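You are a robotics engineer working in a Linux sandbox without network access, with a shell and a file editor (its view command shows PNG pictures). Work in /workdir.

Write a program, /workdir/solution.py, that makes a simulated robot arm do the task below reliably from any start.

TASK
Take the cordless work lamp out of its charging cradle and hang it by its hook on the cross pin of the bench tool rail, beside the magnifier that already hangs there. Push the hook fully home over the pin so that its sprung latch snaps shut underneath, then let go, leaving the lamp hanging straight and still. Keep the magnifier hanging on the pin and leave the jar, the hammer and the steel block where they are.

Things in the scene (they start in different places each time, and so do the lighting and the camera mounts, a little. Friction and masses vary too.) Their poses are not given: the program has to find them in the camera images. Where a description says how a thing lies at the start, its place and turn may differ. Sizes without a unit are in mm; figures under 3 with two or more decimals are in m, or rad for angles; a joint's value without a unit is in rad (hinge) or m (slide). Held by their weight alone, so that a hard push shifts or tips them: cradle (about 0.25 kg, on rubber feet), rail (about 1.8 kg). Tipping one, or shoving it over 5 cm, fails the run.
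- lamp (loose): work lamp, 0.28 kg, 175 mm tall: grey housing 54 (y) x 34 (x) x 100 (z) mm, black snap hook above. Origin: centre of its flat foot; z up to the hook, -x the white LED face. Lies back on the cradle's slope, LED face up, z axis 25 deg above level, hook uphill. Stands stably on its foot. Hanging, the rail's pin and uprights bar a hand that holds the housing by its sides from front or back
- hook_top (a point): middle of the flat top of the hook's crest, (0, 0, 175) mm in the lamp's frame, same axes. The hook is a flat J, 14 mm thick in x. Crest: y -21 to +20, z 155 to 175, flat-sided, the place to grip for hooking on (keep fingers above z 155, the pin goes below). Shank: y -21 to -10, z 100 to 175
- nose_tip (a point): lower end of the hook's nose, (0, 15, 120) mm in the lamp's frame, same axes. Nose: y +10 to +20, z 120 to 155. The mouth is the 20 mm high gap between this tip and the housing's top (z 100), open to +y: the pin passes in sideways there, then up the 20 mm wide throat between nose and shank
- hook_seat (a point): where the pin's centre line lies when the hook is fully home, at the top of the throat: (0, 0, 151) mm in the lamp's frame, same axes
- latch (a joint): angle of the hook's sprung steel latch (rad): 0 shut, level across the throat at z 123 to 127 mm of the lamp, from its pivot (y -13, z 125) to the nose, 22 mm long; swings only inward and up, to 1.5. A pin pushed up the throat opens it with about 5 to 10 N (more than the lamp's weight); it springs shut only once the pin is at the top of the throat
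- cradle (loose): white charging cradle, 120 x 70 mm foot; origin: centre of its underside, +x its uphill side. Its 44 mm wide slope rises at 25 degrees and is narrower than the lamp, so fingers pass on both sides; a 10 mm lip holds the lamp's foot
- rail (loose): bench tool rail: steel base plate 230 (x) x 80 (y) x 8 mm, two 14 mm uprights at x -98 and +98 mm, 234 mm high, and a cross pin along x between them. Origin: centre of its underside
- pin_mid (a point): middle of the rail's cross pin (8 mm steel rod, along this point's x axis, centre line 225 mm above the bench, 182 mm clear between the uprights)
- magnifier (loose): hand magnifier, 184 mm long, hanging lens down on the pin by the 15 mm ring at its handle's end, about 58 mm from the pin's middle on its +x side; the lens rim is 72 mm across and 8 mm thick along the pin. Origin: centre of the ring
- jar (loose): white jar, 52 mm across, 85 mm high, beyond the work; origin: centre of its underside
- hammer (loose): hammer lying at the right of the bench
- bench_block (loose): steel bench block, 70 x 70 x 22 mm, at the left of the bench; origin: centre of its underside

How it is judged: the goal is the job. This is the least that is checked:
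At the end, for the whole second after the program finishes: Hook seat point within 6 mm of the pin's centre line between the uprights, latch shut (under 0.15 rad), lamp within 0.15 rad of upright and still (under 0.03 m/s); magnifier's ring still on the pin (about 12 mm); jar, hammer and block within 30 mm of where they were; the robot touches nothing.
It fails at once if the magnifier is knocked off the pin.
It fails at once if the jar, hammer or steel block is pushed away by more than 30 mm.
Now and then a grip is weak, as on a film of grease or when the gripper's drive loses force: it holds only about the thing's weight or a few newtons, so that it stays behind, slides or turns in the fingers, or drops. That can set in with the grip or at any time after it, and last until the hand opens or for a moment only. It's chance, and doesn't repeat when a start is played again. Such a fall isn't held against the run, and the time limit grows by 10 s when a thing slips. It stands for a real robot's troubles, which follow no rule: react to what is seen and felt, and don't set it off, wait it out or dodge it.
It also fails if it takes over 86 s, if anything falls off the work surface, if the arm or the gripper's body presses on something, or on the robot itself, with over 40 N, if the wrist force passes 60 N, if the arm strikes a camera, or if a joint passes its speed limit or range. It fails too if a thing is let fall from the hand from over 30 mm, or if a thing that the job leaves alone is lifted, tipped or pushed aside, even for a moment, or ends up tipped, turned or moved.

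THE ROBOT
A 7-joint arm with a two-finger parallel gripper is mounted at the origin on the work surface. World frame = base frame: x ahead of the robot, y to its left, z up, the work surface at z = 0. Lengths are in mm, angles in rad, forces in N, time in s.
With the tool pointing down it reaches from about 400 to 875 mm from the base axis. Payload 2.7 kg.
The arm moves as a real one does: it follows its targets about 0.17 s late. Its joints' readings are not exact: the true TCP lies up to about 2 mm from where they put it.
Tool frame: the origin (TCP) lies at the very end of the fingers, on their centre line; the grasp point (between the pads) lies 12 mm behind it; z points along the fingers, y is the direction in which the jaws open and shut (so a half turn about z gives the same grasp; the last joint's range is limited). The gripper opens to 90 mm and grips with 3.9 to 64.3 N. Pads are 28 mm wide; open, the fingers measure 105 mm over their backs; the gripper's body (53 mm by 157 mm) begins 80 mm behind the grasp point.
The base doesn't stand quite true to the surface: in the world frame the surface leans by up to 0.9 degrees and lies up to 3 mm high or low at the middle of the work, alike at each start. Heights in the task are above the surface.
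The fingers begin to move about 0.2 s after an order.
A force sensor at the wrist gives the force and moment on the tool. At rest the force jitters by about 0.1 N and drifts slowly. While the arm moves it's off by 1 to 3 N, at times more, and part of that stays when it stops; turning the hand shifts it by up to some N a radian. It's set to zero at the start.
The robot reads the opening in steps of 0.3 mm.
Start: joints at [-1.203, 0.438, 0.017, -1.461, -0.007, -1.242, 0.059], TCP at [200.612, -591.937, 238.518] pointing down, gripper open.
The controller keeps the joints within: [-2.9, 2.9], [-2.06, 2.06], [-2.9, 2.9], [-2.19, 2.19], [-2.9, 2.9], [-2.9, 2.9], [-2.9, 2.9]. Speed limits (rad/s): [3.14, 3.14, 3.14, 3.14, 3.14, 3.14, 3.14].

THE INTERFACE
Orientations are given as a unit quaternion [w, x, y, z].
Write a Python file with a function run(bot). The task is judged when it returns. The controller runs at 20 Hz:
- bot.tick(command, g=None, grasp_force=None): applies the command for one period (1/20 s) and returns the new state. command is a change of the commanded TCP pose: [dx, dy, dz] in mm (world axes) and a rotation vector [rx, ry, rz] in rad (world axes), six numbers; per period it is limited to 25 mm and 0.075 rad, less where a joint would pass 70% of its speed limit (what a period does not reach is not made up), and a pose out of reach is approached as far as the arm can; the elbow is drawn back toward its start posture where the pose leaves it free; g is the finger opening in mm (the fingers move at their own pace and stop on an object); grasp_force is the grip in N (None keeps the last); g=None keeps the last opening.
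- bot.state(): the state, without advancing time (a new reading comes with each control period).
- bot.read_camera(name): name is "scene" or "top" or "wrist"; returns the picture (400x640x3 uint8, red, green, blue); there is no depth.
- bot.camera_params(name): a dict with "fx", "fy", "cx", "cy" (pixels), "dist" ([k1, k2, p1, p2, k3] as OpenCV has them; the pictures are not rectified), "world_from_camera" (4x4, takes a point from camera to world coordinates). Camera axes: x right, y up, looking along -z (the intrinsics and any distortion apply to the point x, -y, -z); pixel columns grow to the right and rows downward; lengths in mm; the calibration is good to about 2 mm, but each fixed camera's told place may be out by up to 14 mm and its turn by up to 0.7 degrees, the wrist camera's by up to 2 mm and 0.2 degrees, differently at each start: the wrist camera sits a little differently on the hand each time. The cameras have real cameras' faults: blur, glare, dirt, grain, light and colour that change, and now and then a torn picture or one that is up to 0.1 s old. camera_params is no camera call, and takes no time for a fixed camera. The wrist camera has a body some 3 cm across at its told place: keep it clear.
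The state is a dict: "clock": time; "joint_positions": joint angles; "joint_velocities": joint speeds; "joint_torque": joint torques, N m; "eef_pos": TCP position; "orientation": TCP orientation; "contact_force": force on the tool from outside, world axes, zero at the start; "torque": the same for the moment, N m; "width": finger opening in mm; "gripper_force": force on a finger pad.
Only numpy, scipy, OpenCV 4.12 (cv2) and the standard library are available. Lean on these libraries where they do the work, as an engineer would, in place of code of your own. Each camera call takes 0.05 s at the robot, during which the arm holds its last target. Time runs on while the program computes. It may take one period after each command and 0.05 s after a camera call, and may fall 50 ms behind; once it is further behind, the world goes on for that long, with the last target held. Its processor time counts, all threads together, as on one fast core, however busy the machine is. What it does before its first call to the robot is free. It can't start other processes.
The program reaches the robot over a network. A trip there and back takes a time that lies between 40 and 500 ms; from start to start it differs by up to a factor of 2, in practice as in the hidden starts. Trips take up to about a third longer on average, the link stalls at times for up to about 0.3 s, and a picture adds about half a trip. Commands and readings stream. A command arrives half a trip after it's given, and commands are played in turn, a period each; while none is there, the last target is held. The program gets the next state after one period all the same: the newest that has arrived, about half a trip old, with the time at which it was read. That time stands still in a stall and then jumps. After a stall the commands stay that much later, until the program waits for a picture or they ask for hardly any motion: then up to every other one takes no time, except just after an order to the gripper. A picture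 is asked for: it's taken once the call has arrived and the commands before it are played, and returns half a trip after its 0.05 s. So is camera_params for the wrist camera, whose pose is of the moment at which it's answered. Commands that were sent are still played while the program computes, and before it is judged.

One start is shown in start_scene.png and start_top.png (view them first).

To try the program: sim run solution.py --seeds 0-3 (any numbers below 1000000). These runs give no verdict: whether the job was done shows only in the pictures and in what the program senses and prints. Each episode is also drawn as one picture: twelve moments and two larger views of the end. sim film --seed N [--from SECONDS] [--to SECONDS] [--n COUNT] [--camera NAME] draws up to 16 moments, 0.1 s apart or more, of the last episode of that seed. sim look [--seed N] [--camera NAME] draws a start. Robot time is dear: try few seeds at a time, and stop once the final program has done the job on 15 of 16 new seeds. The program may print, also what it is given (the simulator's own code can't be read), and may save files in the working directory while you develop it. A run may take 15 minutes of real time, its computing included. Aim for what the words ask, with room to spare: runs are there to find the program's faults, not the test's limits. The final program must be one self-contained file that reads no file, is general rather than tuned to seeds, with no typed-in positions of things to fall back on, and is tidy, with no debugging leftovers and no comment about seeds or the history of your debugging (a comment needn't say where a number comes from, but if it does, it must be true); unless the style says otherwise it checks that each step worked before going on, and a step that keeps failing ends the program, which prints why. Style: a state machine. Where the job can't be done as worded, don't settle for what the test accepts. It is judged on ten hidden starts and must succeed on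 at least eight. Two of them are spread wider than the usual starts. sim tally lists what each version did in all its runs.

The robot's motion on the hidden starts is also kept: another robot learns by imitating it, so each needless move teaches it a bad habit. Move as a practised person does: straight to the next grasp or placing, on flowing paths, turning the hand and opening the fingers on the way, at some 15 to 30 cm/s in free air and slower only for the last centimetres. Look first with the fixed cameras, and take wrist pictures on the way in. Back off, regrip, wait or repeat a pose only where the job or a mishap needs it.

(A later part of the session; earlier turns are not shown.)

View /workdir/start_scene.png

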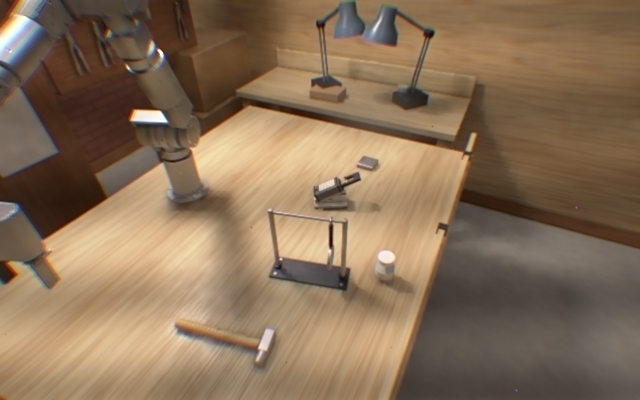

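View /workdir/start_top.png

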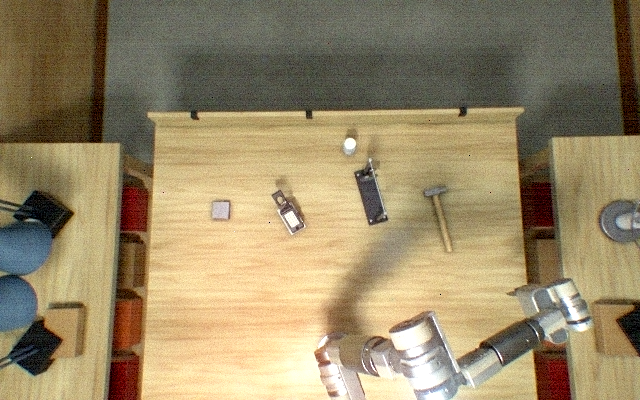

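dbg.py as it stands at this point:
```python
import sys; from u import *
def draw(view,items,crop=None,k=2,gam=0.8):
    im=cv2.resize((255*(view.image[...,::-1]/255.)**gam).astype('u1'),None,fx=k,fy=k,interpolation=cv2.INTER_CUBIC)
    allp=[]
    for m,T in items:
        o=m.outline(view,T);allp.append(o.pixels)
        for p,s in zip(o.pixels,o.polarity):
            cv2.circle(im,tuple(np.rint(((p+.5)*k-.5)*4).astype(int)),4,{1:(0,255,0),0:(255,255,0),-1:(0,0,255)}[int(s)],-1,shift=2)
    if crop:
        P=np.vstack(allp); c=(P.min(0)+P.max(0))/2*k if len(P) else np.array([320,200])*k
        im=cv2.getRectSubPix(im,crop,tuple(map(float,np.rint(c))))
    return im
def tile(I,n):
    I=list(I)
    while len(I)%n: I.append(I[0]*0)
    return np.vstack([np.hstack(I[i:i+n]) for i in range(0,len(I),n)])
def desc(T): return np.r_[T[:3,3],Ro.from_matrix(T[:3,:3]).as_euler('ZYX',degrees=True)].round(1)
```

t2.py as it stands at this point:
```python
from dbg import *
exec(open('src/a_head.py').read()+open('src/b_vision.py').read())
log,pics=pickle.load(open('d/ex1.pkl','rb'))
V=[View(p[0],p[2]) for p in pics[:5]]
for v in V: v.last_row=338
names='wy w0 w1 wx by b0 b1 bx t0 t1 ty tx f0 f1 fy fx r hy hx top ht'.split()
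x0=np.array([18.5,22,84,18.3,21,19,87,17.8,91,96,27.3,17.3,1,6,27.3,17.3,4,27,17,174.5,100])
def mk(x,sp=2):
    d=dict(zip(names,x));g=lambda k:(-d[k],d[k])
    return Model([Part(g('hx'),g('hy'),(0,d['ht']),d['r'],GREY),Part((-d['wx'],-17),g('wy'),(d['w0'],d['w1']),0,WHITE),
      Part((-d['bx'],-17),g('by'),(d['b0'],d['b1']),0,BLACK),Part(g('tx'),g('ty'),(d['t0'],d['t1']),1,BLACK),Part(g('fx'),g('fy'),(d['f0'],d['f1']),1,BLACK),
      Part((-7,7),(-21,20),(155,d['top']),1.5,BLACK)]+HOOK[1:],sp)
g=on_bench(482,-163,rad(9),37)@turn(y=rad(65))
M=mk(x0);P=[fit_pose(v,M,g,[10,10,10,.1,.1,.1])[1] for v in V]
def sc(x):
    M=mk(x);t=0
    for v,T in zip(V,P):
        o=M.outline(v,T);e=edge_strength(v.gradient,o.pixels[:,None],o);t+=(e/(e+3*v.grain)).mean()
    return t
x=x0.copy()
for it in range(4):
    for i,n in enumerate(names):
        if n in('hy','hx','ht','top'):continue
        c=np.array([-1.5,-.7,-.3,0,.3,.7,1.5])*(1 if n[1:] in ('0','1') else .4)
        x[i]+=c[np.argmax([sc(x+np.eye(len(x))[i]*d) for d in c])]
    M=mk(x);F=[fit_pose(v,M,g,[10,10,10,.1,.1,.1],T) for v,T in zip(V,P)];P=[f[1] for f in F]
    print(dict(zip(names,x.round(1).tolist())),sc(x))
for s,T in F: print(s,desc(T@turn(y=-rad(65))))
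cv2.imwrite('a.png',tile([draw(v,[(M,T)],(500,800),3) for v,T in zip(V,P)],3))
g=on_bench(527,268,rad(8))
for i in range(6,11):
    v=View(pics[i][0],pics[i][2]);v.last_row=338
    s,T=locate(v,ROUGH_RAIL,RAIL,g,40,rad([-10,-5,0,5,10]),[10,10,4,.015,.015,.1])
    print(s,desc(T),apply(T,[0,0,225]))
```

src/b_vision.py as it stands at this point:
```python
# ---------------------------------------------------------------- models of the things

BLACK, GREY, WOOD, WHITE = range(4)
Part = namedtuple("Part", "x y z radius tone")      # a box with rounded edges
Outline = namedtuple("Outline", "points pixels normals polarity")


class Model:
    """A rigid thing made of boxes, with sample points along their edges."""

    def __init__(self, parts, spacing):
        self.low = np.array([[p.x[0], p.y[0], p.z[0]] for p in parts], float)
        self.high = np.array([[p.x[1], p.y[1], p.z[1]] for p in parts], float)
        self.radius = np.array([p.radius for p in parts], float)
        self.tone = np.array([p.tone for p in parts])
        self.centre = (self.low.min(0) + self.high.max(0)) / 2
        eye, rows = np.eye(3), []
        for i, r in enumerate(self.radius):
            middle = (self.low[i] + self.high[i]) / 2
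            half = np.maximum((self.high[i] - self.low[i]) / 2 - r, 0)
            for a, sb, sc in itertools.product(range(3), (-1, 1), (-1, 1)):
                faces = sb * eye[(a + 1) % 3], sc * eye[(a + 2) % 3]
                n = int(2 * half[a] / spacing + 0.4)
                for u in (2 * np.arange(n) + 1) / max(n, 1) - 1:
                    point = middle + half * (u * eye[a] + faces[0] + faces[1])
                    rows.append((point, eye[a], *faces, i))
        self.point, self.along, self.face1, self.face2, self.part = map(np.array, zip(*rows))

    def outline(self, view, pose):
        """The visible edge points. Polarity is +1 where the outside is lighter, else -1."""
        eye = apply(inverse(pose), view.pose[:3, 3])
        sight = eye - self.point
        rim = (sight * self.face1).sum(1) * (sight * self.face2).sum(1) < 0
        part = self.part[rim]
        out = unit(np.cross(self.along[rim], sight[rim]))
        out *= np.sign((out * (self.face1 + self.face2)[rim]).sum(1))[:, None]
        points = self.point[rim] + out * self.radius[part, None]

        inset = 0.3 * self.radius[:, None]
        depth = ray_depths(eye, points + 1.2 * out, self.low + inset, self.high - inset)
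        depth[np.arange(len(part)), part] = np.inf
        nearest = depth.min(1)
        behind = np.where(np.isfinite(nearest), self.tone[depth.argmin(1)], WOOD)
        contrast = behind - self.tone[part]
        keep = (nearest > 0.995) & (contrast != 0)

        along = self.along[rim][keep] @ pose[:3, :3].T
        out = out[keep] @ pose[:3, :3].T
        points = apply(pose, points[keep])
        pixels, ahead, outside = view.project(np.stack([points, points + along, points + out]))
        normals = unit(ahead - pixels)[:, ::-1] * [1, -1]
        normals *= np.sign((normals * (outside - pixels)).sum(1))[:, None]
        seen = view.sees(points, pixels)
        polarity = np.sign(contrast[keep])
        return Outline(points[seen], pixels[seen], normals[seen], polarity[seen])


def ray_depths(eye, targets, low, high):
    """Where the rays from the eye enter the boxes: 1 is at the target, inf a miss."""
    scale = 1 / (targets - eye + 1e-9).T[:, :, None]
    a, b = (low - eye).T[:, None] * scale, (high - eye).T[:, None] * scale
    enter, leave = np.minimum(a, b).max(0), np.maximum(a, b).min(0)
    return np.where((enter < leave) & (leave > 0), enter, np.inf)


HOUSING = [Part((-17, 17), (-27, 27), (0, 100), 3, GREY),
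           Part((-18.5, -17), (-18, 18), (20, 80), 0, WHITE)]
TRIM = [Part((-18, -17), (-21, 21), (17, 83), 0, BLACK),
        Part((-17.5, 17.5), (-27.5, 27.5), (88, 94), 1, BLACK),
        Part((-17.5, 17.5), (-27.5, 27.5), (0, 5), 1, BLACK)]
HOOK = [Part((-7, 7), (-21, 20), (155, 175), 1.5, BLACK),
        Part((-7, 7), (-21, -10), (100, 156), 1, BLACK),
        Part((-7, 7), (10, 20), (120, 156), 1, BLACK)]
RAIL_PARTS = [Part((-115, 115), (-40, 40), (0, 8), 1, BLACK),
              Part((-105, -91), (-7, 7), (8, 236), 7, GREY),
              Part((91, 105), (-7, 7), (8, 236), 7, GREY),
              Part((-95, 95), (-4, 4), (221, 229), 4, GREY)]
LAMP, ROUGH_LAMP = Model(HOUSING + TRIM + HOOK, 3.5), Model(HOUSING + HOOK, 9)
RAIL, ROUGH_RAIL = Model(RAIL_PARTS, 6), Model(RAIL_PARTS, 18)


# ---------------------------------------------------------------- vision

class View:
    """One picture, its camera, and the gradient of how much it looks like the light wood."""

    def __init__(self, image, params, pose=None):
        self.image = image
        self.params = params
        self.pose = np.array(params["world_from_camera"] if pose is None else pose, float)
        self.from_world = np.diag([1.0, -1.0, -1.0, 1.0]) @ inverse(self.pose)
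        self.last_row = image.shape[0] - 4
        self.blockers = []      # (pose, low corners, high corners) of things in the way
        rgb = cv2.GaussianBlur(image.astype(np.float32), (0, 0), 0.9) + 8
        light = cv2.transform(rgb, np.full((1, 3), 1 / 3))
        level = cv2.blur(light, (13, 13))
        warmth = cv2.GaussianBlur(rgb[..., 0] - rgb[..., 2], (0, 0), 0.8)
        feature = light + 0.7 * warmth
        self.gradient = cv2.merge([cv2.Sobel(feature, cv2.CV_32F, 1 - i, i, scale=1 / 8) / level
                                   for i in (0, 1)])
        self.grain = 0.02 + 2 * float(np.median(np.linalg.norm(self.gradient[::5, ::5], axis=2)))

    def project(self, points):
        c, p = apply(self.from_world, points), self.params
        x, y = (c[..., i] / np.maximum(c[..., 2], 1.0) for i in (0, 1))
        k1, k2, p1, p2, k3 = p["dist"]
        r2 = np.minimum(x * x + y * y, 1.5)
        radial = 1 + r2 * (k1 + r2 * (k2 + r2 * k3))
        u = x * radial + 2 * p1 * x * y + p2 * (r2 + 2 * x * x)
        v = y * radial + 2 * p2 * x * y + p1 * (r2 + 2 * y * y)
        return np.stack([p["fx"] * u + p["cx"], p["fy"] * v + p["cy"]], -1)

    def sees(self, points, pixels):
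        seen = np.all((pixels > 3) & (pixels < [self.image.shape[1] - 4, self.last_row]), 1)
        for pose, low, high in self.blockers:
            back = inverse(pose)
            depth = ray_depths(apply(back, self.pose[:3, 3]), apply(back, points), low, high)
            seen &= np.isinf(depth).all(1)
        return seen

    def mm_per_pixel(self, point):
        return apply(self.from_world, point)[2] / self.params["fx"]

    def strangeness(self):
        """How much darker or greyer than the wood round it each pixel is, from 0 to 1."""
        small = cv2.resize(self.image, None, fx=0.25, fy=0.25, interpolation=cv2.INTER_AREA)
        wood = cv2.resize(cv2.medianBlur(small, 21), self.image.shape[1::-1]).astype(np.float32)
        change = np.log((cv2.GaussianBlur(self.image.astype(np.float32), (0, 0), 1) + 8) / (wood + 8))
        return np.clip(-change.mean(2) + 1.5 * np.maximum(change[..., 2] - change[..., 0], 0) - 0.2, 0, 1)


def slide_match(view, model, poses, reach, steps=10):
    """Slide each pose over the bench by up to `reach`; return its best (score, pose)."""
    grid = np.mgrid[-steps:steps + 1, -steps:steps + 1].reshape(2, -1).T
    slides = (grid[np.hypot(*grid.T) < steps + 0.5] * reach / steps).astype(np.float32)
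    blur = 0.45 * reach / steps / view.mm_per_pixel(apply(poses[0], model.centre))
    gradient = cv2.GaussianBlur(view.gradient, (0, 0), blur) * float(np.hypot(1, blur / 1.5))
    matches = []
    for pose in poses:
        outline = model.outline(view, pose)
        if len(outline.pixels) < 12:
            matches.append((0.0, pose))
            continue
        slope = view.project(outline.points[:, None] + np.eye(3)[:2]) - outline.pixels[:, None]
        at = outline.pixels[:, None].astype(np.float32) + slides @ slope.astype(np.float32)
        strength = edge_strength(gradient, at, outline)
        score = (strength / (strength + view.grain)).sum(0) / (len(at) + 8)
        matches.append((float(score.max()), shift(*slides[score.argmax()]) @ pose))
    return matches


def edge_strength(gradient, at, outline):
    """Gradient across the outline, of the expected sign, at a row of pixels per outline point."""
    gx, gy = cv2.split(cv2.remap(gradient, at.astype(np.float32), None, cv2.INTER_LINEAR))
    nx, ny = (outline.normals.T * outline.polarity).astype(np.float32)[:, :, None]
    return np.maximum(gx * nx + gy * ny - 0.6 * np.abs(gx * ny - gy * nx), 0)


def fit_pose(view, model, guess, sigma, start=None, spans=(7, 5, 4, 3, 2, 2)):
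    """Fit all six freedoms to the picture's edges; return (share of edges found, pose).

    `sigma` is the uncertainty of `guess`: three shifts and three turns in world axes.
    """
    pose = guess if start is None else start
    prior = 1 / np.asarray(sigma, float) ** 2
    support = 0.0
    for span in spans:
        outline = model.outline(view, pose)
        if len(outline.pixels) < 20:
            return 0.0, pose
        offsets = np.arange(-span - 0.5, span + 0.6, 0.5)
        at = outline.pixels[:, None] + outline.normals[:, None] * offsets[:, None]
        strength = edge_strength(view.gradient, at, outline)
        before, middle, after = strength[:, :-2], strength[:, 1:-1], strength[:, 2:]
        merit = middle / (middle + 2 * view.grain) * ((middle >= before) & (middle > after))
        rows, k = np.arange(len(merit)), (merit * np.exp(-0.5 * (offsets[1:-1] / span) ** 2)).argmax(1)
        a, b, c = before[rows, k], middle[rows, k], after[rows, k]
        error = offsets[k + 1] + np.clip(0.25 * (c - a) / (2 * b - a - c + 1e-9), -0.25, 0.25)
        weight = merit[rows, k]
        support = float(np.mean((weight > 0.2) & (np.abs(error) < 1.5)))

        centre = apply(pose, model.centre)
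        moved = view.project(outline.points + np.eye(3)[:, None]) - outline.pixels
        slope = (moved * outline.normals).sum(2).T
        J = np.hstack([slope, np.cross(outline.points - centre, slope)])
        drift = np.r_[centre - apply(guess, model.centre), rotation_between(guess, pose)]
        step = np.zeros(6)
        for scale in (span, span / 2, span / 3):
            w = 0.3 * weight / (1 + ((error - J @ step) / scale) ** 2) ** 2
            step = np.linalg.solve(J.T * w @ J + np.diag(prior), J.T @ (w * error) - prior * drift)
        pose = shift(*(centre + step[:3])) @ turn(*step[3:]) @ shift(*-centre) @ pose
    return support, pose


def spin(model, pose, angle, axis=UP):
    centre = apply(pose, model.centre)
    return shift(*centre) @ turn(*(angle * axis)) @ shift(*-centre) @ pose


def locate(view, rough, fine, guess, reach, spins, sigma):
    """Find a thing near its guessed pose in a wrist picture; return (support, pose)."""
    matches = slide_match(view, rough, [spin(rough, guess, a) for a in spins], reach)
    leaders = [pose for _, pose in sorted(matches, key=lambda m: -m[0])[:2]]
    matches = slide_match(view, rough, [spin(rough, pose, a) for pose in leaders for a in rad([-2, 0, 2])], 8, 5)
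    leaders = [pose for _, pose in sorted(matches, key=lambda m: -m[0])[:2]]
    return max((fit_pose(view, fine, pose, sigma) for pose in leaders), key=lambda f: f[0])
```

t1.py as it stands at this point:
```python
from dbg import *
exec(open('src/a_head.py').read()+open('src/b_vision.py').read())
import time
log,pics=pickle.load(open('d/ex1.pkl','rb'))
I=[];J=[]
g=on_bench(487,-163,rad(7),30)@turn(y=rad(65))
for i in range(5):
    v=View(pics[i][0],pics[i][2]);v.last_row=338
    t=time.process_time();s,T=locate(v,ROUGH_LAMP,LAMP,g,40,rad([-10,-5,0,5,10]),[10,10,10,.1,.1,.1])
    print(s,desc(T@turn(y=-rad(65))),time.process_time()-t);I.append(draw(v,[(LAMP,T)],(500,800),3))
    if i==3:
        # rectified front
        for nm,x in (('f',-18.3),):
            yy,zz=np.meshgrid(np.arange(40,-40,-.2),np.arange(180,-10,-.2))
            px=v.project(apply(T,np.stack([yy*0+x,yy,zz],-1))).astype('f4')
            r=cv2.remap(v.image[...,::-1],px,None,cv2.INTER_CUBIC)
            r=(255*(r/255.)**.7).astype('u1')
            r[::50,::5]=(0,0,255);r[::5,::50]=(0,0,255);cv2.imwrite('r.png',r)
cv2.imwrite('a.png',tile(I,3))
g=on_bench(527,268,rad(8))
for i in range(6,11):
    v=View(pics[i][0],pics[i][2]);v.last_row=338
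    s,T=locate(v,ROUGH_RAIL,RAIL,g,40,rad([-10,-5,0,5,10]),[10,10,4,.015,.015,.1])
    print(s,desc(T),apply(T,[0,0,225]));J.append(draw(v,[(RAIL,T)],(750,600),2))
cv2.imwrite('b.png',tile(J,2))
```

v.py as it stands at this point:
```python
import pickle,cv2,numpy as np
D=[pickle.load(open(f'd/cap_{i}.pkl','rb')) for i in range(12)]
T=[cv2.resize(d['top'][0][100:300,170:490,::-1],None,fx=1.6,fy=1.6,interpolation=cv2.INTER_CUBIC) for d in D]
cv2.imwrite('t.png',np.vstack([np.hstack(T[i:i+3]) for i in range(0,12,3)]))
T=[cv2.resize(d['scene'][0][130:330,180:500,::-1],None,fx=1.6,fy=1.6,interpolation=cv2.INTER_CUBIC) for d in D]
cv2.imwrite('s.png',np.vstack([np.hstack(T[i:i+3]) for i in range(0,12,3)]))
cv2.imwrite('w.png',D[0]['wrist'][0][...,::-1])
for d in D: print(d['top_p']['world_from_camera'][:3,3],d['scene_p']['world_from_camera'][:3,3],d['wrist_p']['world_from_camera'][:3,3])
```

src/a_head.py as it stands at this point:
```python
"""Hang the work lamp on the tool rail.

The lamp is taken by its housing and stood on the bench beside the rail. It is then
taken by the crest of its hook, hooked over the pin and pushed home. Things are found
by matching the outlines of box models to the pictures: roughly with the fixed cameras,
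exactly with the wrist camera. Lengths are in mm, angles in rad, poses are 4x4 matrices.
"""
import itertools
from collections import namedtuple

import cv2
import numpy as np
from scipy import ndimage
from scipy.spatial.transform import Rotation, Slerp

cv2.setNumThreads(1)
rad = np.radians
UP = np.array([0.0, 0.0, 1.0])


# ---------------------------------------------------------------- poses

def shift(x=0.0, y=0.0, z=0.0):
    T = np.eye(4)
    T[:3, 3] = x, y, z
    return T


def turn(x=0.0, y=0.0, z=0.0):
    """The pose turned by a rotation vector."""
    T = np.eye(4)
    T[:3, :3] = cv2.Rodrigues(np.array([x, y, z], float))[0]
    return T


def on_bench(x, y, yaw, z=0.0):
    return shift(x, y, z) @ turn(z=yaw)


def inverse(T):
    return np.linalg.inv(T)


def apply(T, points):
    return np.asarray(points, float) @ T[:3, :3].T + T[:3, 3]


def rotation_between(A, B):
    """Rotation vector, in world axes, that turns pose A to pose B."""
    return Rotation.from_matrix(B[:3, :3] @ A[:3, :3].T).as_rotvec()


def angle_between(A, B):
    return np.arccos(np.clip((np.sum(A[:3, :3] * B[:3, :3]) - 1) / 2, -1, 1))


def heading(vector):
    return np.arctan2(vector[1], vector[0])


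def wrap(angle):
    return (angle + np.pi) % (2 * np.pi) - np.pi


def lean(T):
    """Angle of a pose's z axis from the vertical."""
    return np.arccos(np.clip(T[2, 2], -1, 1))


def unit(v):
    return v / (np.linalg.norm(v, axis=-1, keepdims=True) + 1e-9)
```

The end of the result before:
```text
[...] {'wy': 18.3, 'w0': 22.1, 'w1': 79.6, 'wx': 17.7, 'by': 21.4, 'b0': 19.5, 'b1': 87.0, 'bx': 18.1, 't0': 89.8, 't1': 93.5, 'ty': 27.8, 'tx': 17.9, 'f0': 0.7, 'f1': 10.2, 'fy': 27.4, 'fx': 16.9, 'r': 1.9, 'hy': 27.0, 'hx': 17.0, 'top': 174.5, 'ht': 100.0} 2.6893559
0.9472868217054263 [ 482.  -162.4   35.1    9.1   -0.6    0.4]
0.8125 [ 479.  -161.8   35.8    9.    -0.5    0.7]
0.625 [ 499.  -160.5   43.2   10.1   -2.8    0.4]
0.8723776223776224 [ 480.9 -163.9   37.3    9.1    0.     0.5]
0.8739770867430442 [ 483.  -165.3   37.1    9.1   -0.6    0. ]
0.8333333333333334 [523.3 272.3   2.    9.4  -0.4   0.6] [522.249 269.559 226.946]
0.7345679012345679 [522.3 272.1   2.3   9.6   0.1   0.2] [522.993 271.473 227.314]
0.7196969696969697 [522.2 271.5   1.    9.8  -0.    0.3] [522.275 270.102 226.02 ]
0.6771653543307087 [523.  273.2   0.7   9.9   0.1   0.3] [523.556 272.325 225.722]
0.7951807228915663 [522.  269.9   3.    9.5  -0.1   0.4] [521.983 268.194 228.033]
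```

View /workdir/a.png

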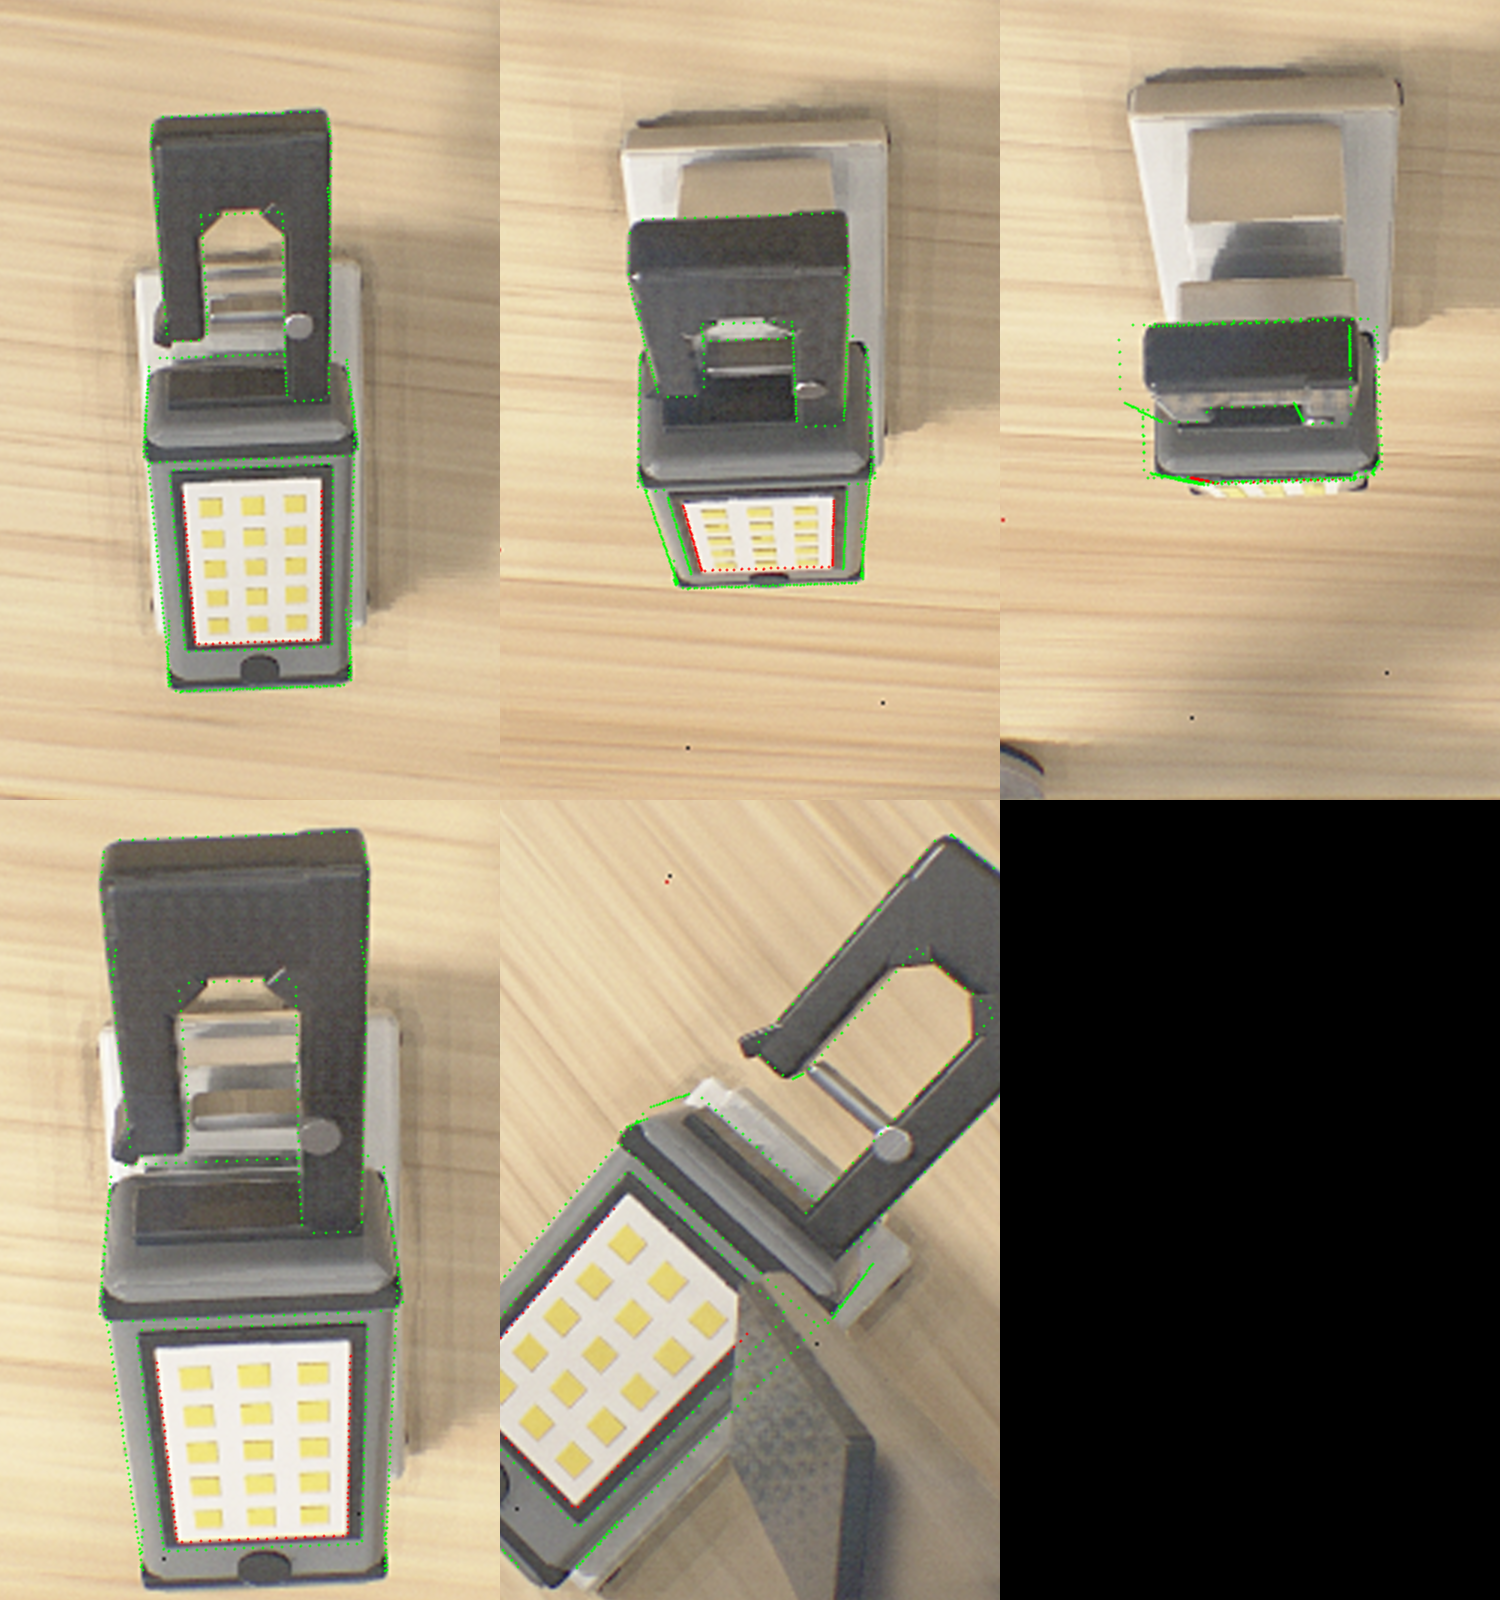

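```bash
cd /workdir; python3 - <<'E'
s=open('src/b_vision.py').read()
s=s.replace('"points pixels normals polarity"','"points pixels normals polarity weight"')
s=s.replace('''        return Outline(points[seen], pixels[seen], normals[seen], polarity[seen])''','''        weight = np.linalg.norm(ahead - pixels, axis=1) * view.mm_per_pixel(points)     # foreshortening
        return Outline(*(a[seen] for a in (points, pixels, normals, polarity, weight)))''')
s=s.replace('point)[2] / self.params','point)[..., 2] / self.params')
s=s.replace('score = (strength / (strength + view.grain)).sum(0) / (len(at) + 8)','score = outline.weight @ (strength / (strength + view.grain)) / (outline.weight.sum() + 6)')
s=s.replace('''        weight = merit[rows, k]
        support = float(np.mean((weight > 0.2) & (np.abs(error) < 1.5)))''','''        weight = merit[rows, k] * outline.weight
        support = np.average((merit[rows, k] > 0.2) & (np.abs(error) < 1.5), weights=outline.weight)''')
s=s.replace('(nearest > 0.995)','(nearest > 0.99)')
open('src/b_vision.py','w').write(s)
s=open('t2.py').read()
s=s.replace("Part((-d['wx'],-17)","Part((-d['wx'],-d['wx']+.2)").replace("Part((-d['bx'],-17)","Part((-d['wx']+.3,-d['wx']+.5)").replace("('hy','hx','ht','top')","('hy','hx','top','bx')").replace("t+=(e/(e+3*v.grain)).mean()","t+=np.average((e/(e+3*v.grain))[:,0],weights=o.weight)")
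s=s.replace("6,27.3,17.3,4,27","6,27.3,17.3,5,27")
open('t2.py','w').write(s)
E
python3 t2.py
```

View /workdir/a.png

```text
{'wy': 18.2, 'w0': 22.3, 'w1': 83.7, 'wx': 18.4, 'by': 21.3, 'b0': 19.0, 'b1': 88.5, 'bx': 17.8, 't0': 90.3, 't1': 95.7, 'ty': 27.4, 'tx': 17.9, 'f0': 1.3, 'f1': 7.5, 'fy': 27.6, 'fx': 17.0, 'r': 4.4, 'hy': 27.0, 'hx': 17.0, 'top': 174.5, 'ht': 100.6} 2.81788923345177
{'wy': 18.2, 'w0': 22.3, 'w1': 83.7, 'wx': 18.4, 'by': 21.3, 'b0': 19.3, 'b1': 88.2, 'bx': 17.8, 't0': 90.3, 't1': 96.0, 'ty': 27.4, 'tx': 18.2, 'f0': 1.6, 'f1': 7.2, 'fy': 27.7, 'fx': 16.9, 'r': 4.1, 'hy': 27.0, 'hx': 17.0, 'top': 174.5, 'ht': 101.2} 2.843462482995868
{'wy': 18.2, 'w0': 22.3, 'w1': 83.7, 'wx': 18.5, 'by': 21.3, 'b0': 19.3, 'b1': 87.9, 'bx': 17.8, 't0': 90.6, 't1': 96.0, 'ty': 27.4, 'tx': 18.5, 'f0': 1.6, 'f1': 6.9, 'fy': 27.8, 'fx': 16.8, 'r': 3.8, 'hy': 27.0, 'hx': 17.0, 'top': 174.5, 'ht': 101.8} 2.8625862856910826
{'wy': 18.2, 'w0': 22.3, 'w1': 83.7, 'wx': 18.5, 'by': 21.3, 'b0': 19.3, 'b1': 87.9, 'bx': 17.8, 't0': 90.6, 't1': 96.3, 'ty': 27.4, 'tx': 18.6, 'f0': 1.3, 'f1': 6.9, 'fy': 27.8, 'fx': 16.8, 'r': 3.8, 'hy': 27.0, 'hx': 17.0, 'top': 174.5, 'ht': 102.4} 2.8654804368759135
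0.942790608329341 [ 481.8 -162.4   35.8    9.1   -0.3    0.5]
0.8636561395817038 [ 479.2 -161.9   36.4    9.    -0.4    0.7]
0.679380051503567 [ 483.1 -161.5   34.7    9.2   -2.     1.2]
0.8897640967955828 [ 481.5 -163.8   36.8    9.1   -0.5    0.6]
0.8476311626357522 [ 483.9 -164.8   35.1    9.3   -2.     0.6]
0.816859277254523 [523.5 272.5   1.6   9.2   0.1   0.9] [524.414 268.897 226.597]
0.7222383710447465 [522.3 272.    2.2   9.5   0.    0.2] [522.586 271.442 227.204]
0.7640658436935874 [522.5 271.4   0.7   9.8   0.1   0.3] [522.891 270.259 225.685]
0.6956263079706121 [524.1 273.4   0.3   9.9   0.    0.2] [524.241 272.547 225.337]
0.7760211655128803 [522.1 269.9   3.1   9.6  -0.    0.5] [522.228 268.065 228.072]
```

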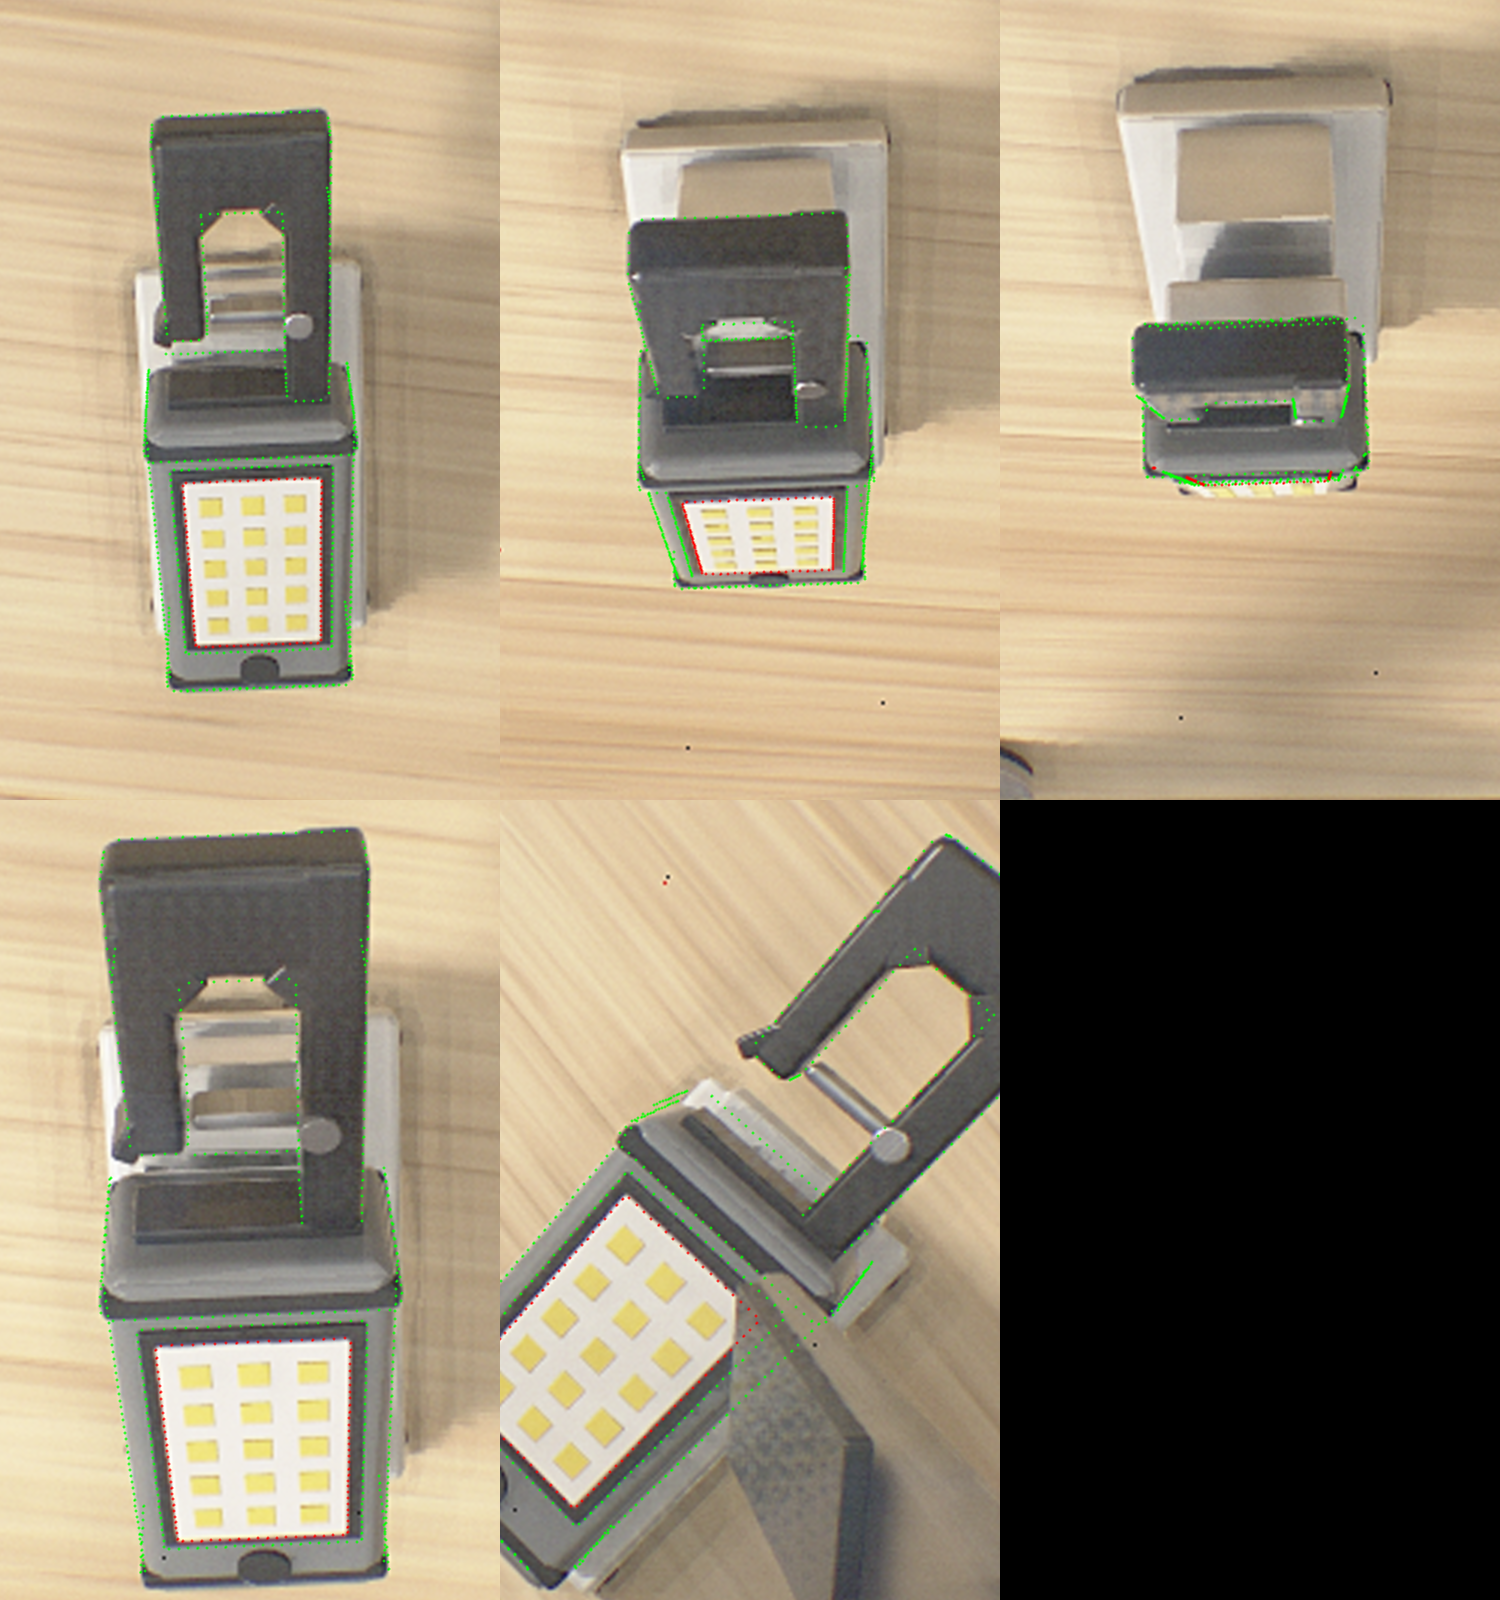

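```bash
cd /workdir; python3 - <<'E'
s=open('src/b_vision.py').read()
a=s.index('HOUSING = ');b=s.index('RAIL_PARTS =')
s=s[:a]+'''HOUSING = [Part((-17, 17), (-27, 27), (0, 100), 4.5, GREY),
           Part((-18.4, -18.2), (-18.2, 18.2), (22.3, 83.7), 0, WHITE)]
TRIM = [Part((-18.1, -17.9), (-21.3, 21.3), (19.2, 87.5), 0, BLACK),
        Part((-17.5, 17.5), (-27.5, 27.5), (90.3, 95.7), 1, BLACK),
        Part((-17.3, 17.3), (-27.5, 27.5), (1.5, 7), 1, BLACK),
        Part((-8, 8), (-21, 20), (99, 100.5), 0, BLACK)]
HOOK = [Part((-7, 7), (-21, 20), (155, 174.5), 1.5, BLACK),
        Part((-7, 7), (-21, -10), (100, 156), 1, BLACK),
        Part((-7, 7), (10, 20), (120, 156), 1, BLACK)]
'''+s[b:]
s+='''WORK_X, WORK_Y = np.arange(280, 860, 10.0), np.arange(-600, 600, 10.0)


def clutter_map(views, height):
    """How much the fixed cameras see other than wood at this height over each bench cell."""
    x, y = np.meshgrid(WORK_X, WORK_Y, indexing="ij")
    cells = np.stack([x, y, np.full_like(x, height)], -1)
    return np.array([cv2.remap(v.strangeness, v.project(cells).astype(np.float32), None, cv2.INTER_LINEAR)
                     for v in views])


def likely_places(clutter, size, count):
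    """The middles of the strongest patches of clutter."""
    patches = np.sqrt(ndimage.gaussian_filter(clutter, (0, size / 10, size / 10), mode="constant") + 0.01).prod(0)
    i, j = np.nonzero(patches == ndimage.maximum_filter(patches, 9))
    order = np.argsort(-patches[i, j])[:count]
    return np.c_[WORK_X[i[order]], WORK_Y[j[order]]]


def search(views, model, places, rests, yaws, reach):
    """Try each resting pose and yaw round each place; return (score, pose) pairs, best first."""
    def vote(poses, reach, steps):
        votes = []
        for matches in zip(*(slide_match(v, model, poses, reach, steps) for v in views)):
            scores = np.array([score for score, _ in matches])
            spots = np.array([pose[:3, 3] for _, pose in matches])
            pose = matches[scores.argmax()][1].copy()
            weights = (scores ** 4 + 1e-9) * (np.linalg.norm(spots - pose[:3, 3], axis=1) < 45)
            pose[:3, 3] = np.average(spots, 0, weights)
            votes.append((float(np.mean(np.where(weights > 0, scores, 0.6 * scores))), pose))
        return sorted(votes, key=lambda v: -v[0])

    poses = []
    for place, rest, yaw in itertools.product(places, rests, yaws):
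        centre = apply(rest, model.centre)
        poses.append(on_bench(*place, yaw) @ shift(-centre[0], -centre[1]) @ rest)
    leaders = [pose for _, pose in vote(poses, reach, 8)[:5]]
    nudges = (yaws[1] - yaws[0]) * np.array([-2, -1, 0, 1, 2]) / 3
    return vote([spin(model, pose, a) for pose in leaders for a in nudges], 28, 9)


'''
s=s.replace('    def strangeness','    @cached_property\n    def strangeness')
open('src/b_vision.py','w').write(s)
E
sed -i 's/^from collections import namedtuple/&\nfrom functools import cached_property/' src/a_head.py
cat > t3.py <<'E'
from dbg import *
exec(open('src/a_head.py').read()+open('src/b_vision.py').read())
import time
log,pics=pickle.load(open('d/ex1.pkl','rb'))
F=inverse(on_bench(481.5,-163,rad(9.1)))
for uv,z in [((265,135),12),((353,133),12),((284,138),45),((330,138),45)]: print(apply(F,bp(pics[1][2],uv,z)))
print(apply(F,bp(pics[0][2],(355,243),10)))
D=[pickle.load(open(f'd/cap_{i}.pkl','rb')) for i in range(12)]
CR=shift(z=37)@turn(y=rad(65));I=[]
for d in D:
    t=time.process_time()
    V=[View(d[n][0],d[n+'_p']) for n in('scene','top')]
    pl=likely_places(clutter_map(V,8),35,3)
    r=search(V,ROUGH_RAIL,pl,[np.eye(4)],rad(np.arange(-90,90,10)),64)
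    t1=time.process_time()
    pl=likely_places(clutter_map(V,55),25,6)
    pl=[p for p in pl if np.any(np.abs(apply(inverse(r[0][1]),[*p,0])[:2])>[130,70])][:4]
    l=search(V,ROUGH_LAMP,pl,[CR],rad(np.arange(-180,180,15)),56)
    alt=[s for s,T in l if angle_between(T,l[0][1])>.6 or np.linalg.norm(T[:3,3]-l[0][1][:3,3])>60]
    print(round(r[0][0],2),desc(r[0][1])[:4],round(l[0][0],2),desc(l[0][1])[:4],np.round(alt[:1],2),np.linalg.norm(pl-apply(l[0][1],LAMP.centre)[:2],axis=1).round(),round(t1-t,2),round(time.process_time()-t1,2))
    I+=[draw(v,[(ROUGH_RAIL,r[0][1]),(ROUGH_LAMP,l[0][1])],(400,300),1.6) for v in V]
cv2.imwrite('a.png',tile(I,4))
E
python3 t3.py
```

View /workdir/a.png

```text
[115.917  33.888  12.   ]
[115.222 -34.601  12.   ]
[132.951  15.784  45.   ]
[131.777 -16.383  45.   ]
[ -0.292 -34.451  10.   ]
0.6 [520.3 280.3   0.   10. ] 0.66 [ 480.6 -164.1   37.    10. ] [0.3] [ 10. 320. 244. 622.] 0.58 0.37
0.62 [ 428.7 -222.2    0.   -13.3] 0.62 [365.5 208.3  37.   30. ] [0.26] [ 59. 744. 224. 474.] 0.35 0.36
0.58 [556.9 340.7   0.  -16.7] 0.64 [ 496.6 -243.7   37.   -15. ] [0.28] [  9. 694. 338. 257.] 0.29 0.36
0.56 [475.9 317.9   0.  -13.3] 0.57 [ 525.6 -106.5   37.    -5. ] [0.27] [  7. 560. 226. 280.] 0.29 0.37
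0.61 [548.1 -75.7   0.   -3.3] 0.54 [384.7 219.6  37.   35. ] [0.27] [ 27. 269. 407. 731.] 0.29 0.36
0.65 [ 530.4 -128.2    0.   -20. ] 0.6 [404.8 129.2  37.   -5. ] [0.29] [ 23. 582. 401. 635.] 0.3 0.37
0.64 [ 577.1 -259.     0.    13.3] 0.59 [420.9 169.6  37.  -35. ] [0.31] [ 26. 318. 301. 575.] 0.31 0.37
0.59 [551.8 237.9   0.   -6.7] 0.6 [ 433.2 -272.9   37.    10. ] [0.24] [  9. 739. 346. 198.] 0.3 0.37
0.58 [533.5 188.1   0.   -6.7] 0.59 [ 382.7 -209.7   37.   -15. ] [0.28] [ 15. 622. 279. 377.] 0.3 0.36
0.7 [478.  116.1   0.   13.3] 0.62 [ 441.5 -144.2   37.    -5. ] [0.29] [ 13. 592. 336. 335.] 0.3 0.36
0.64 [ 523.5 -202.2    0.    16.7] 0.52 [422.5 186.6  37.  -15. ] [0.28] [ 38. 598. 546. 248.] 0.31 0.43
0.44 [479.7 157.1   0.  -13.3] 0.27 [ 385.4 -327.1   37.   -10. ] [0.18] [  7. 754. 203. 461.] 0.36 0.39
```

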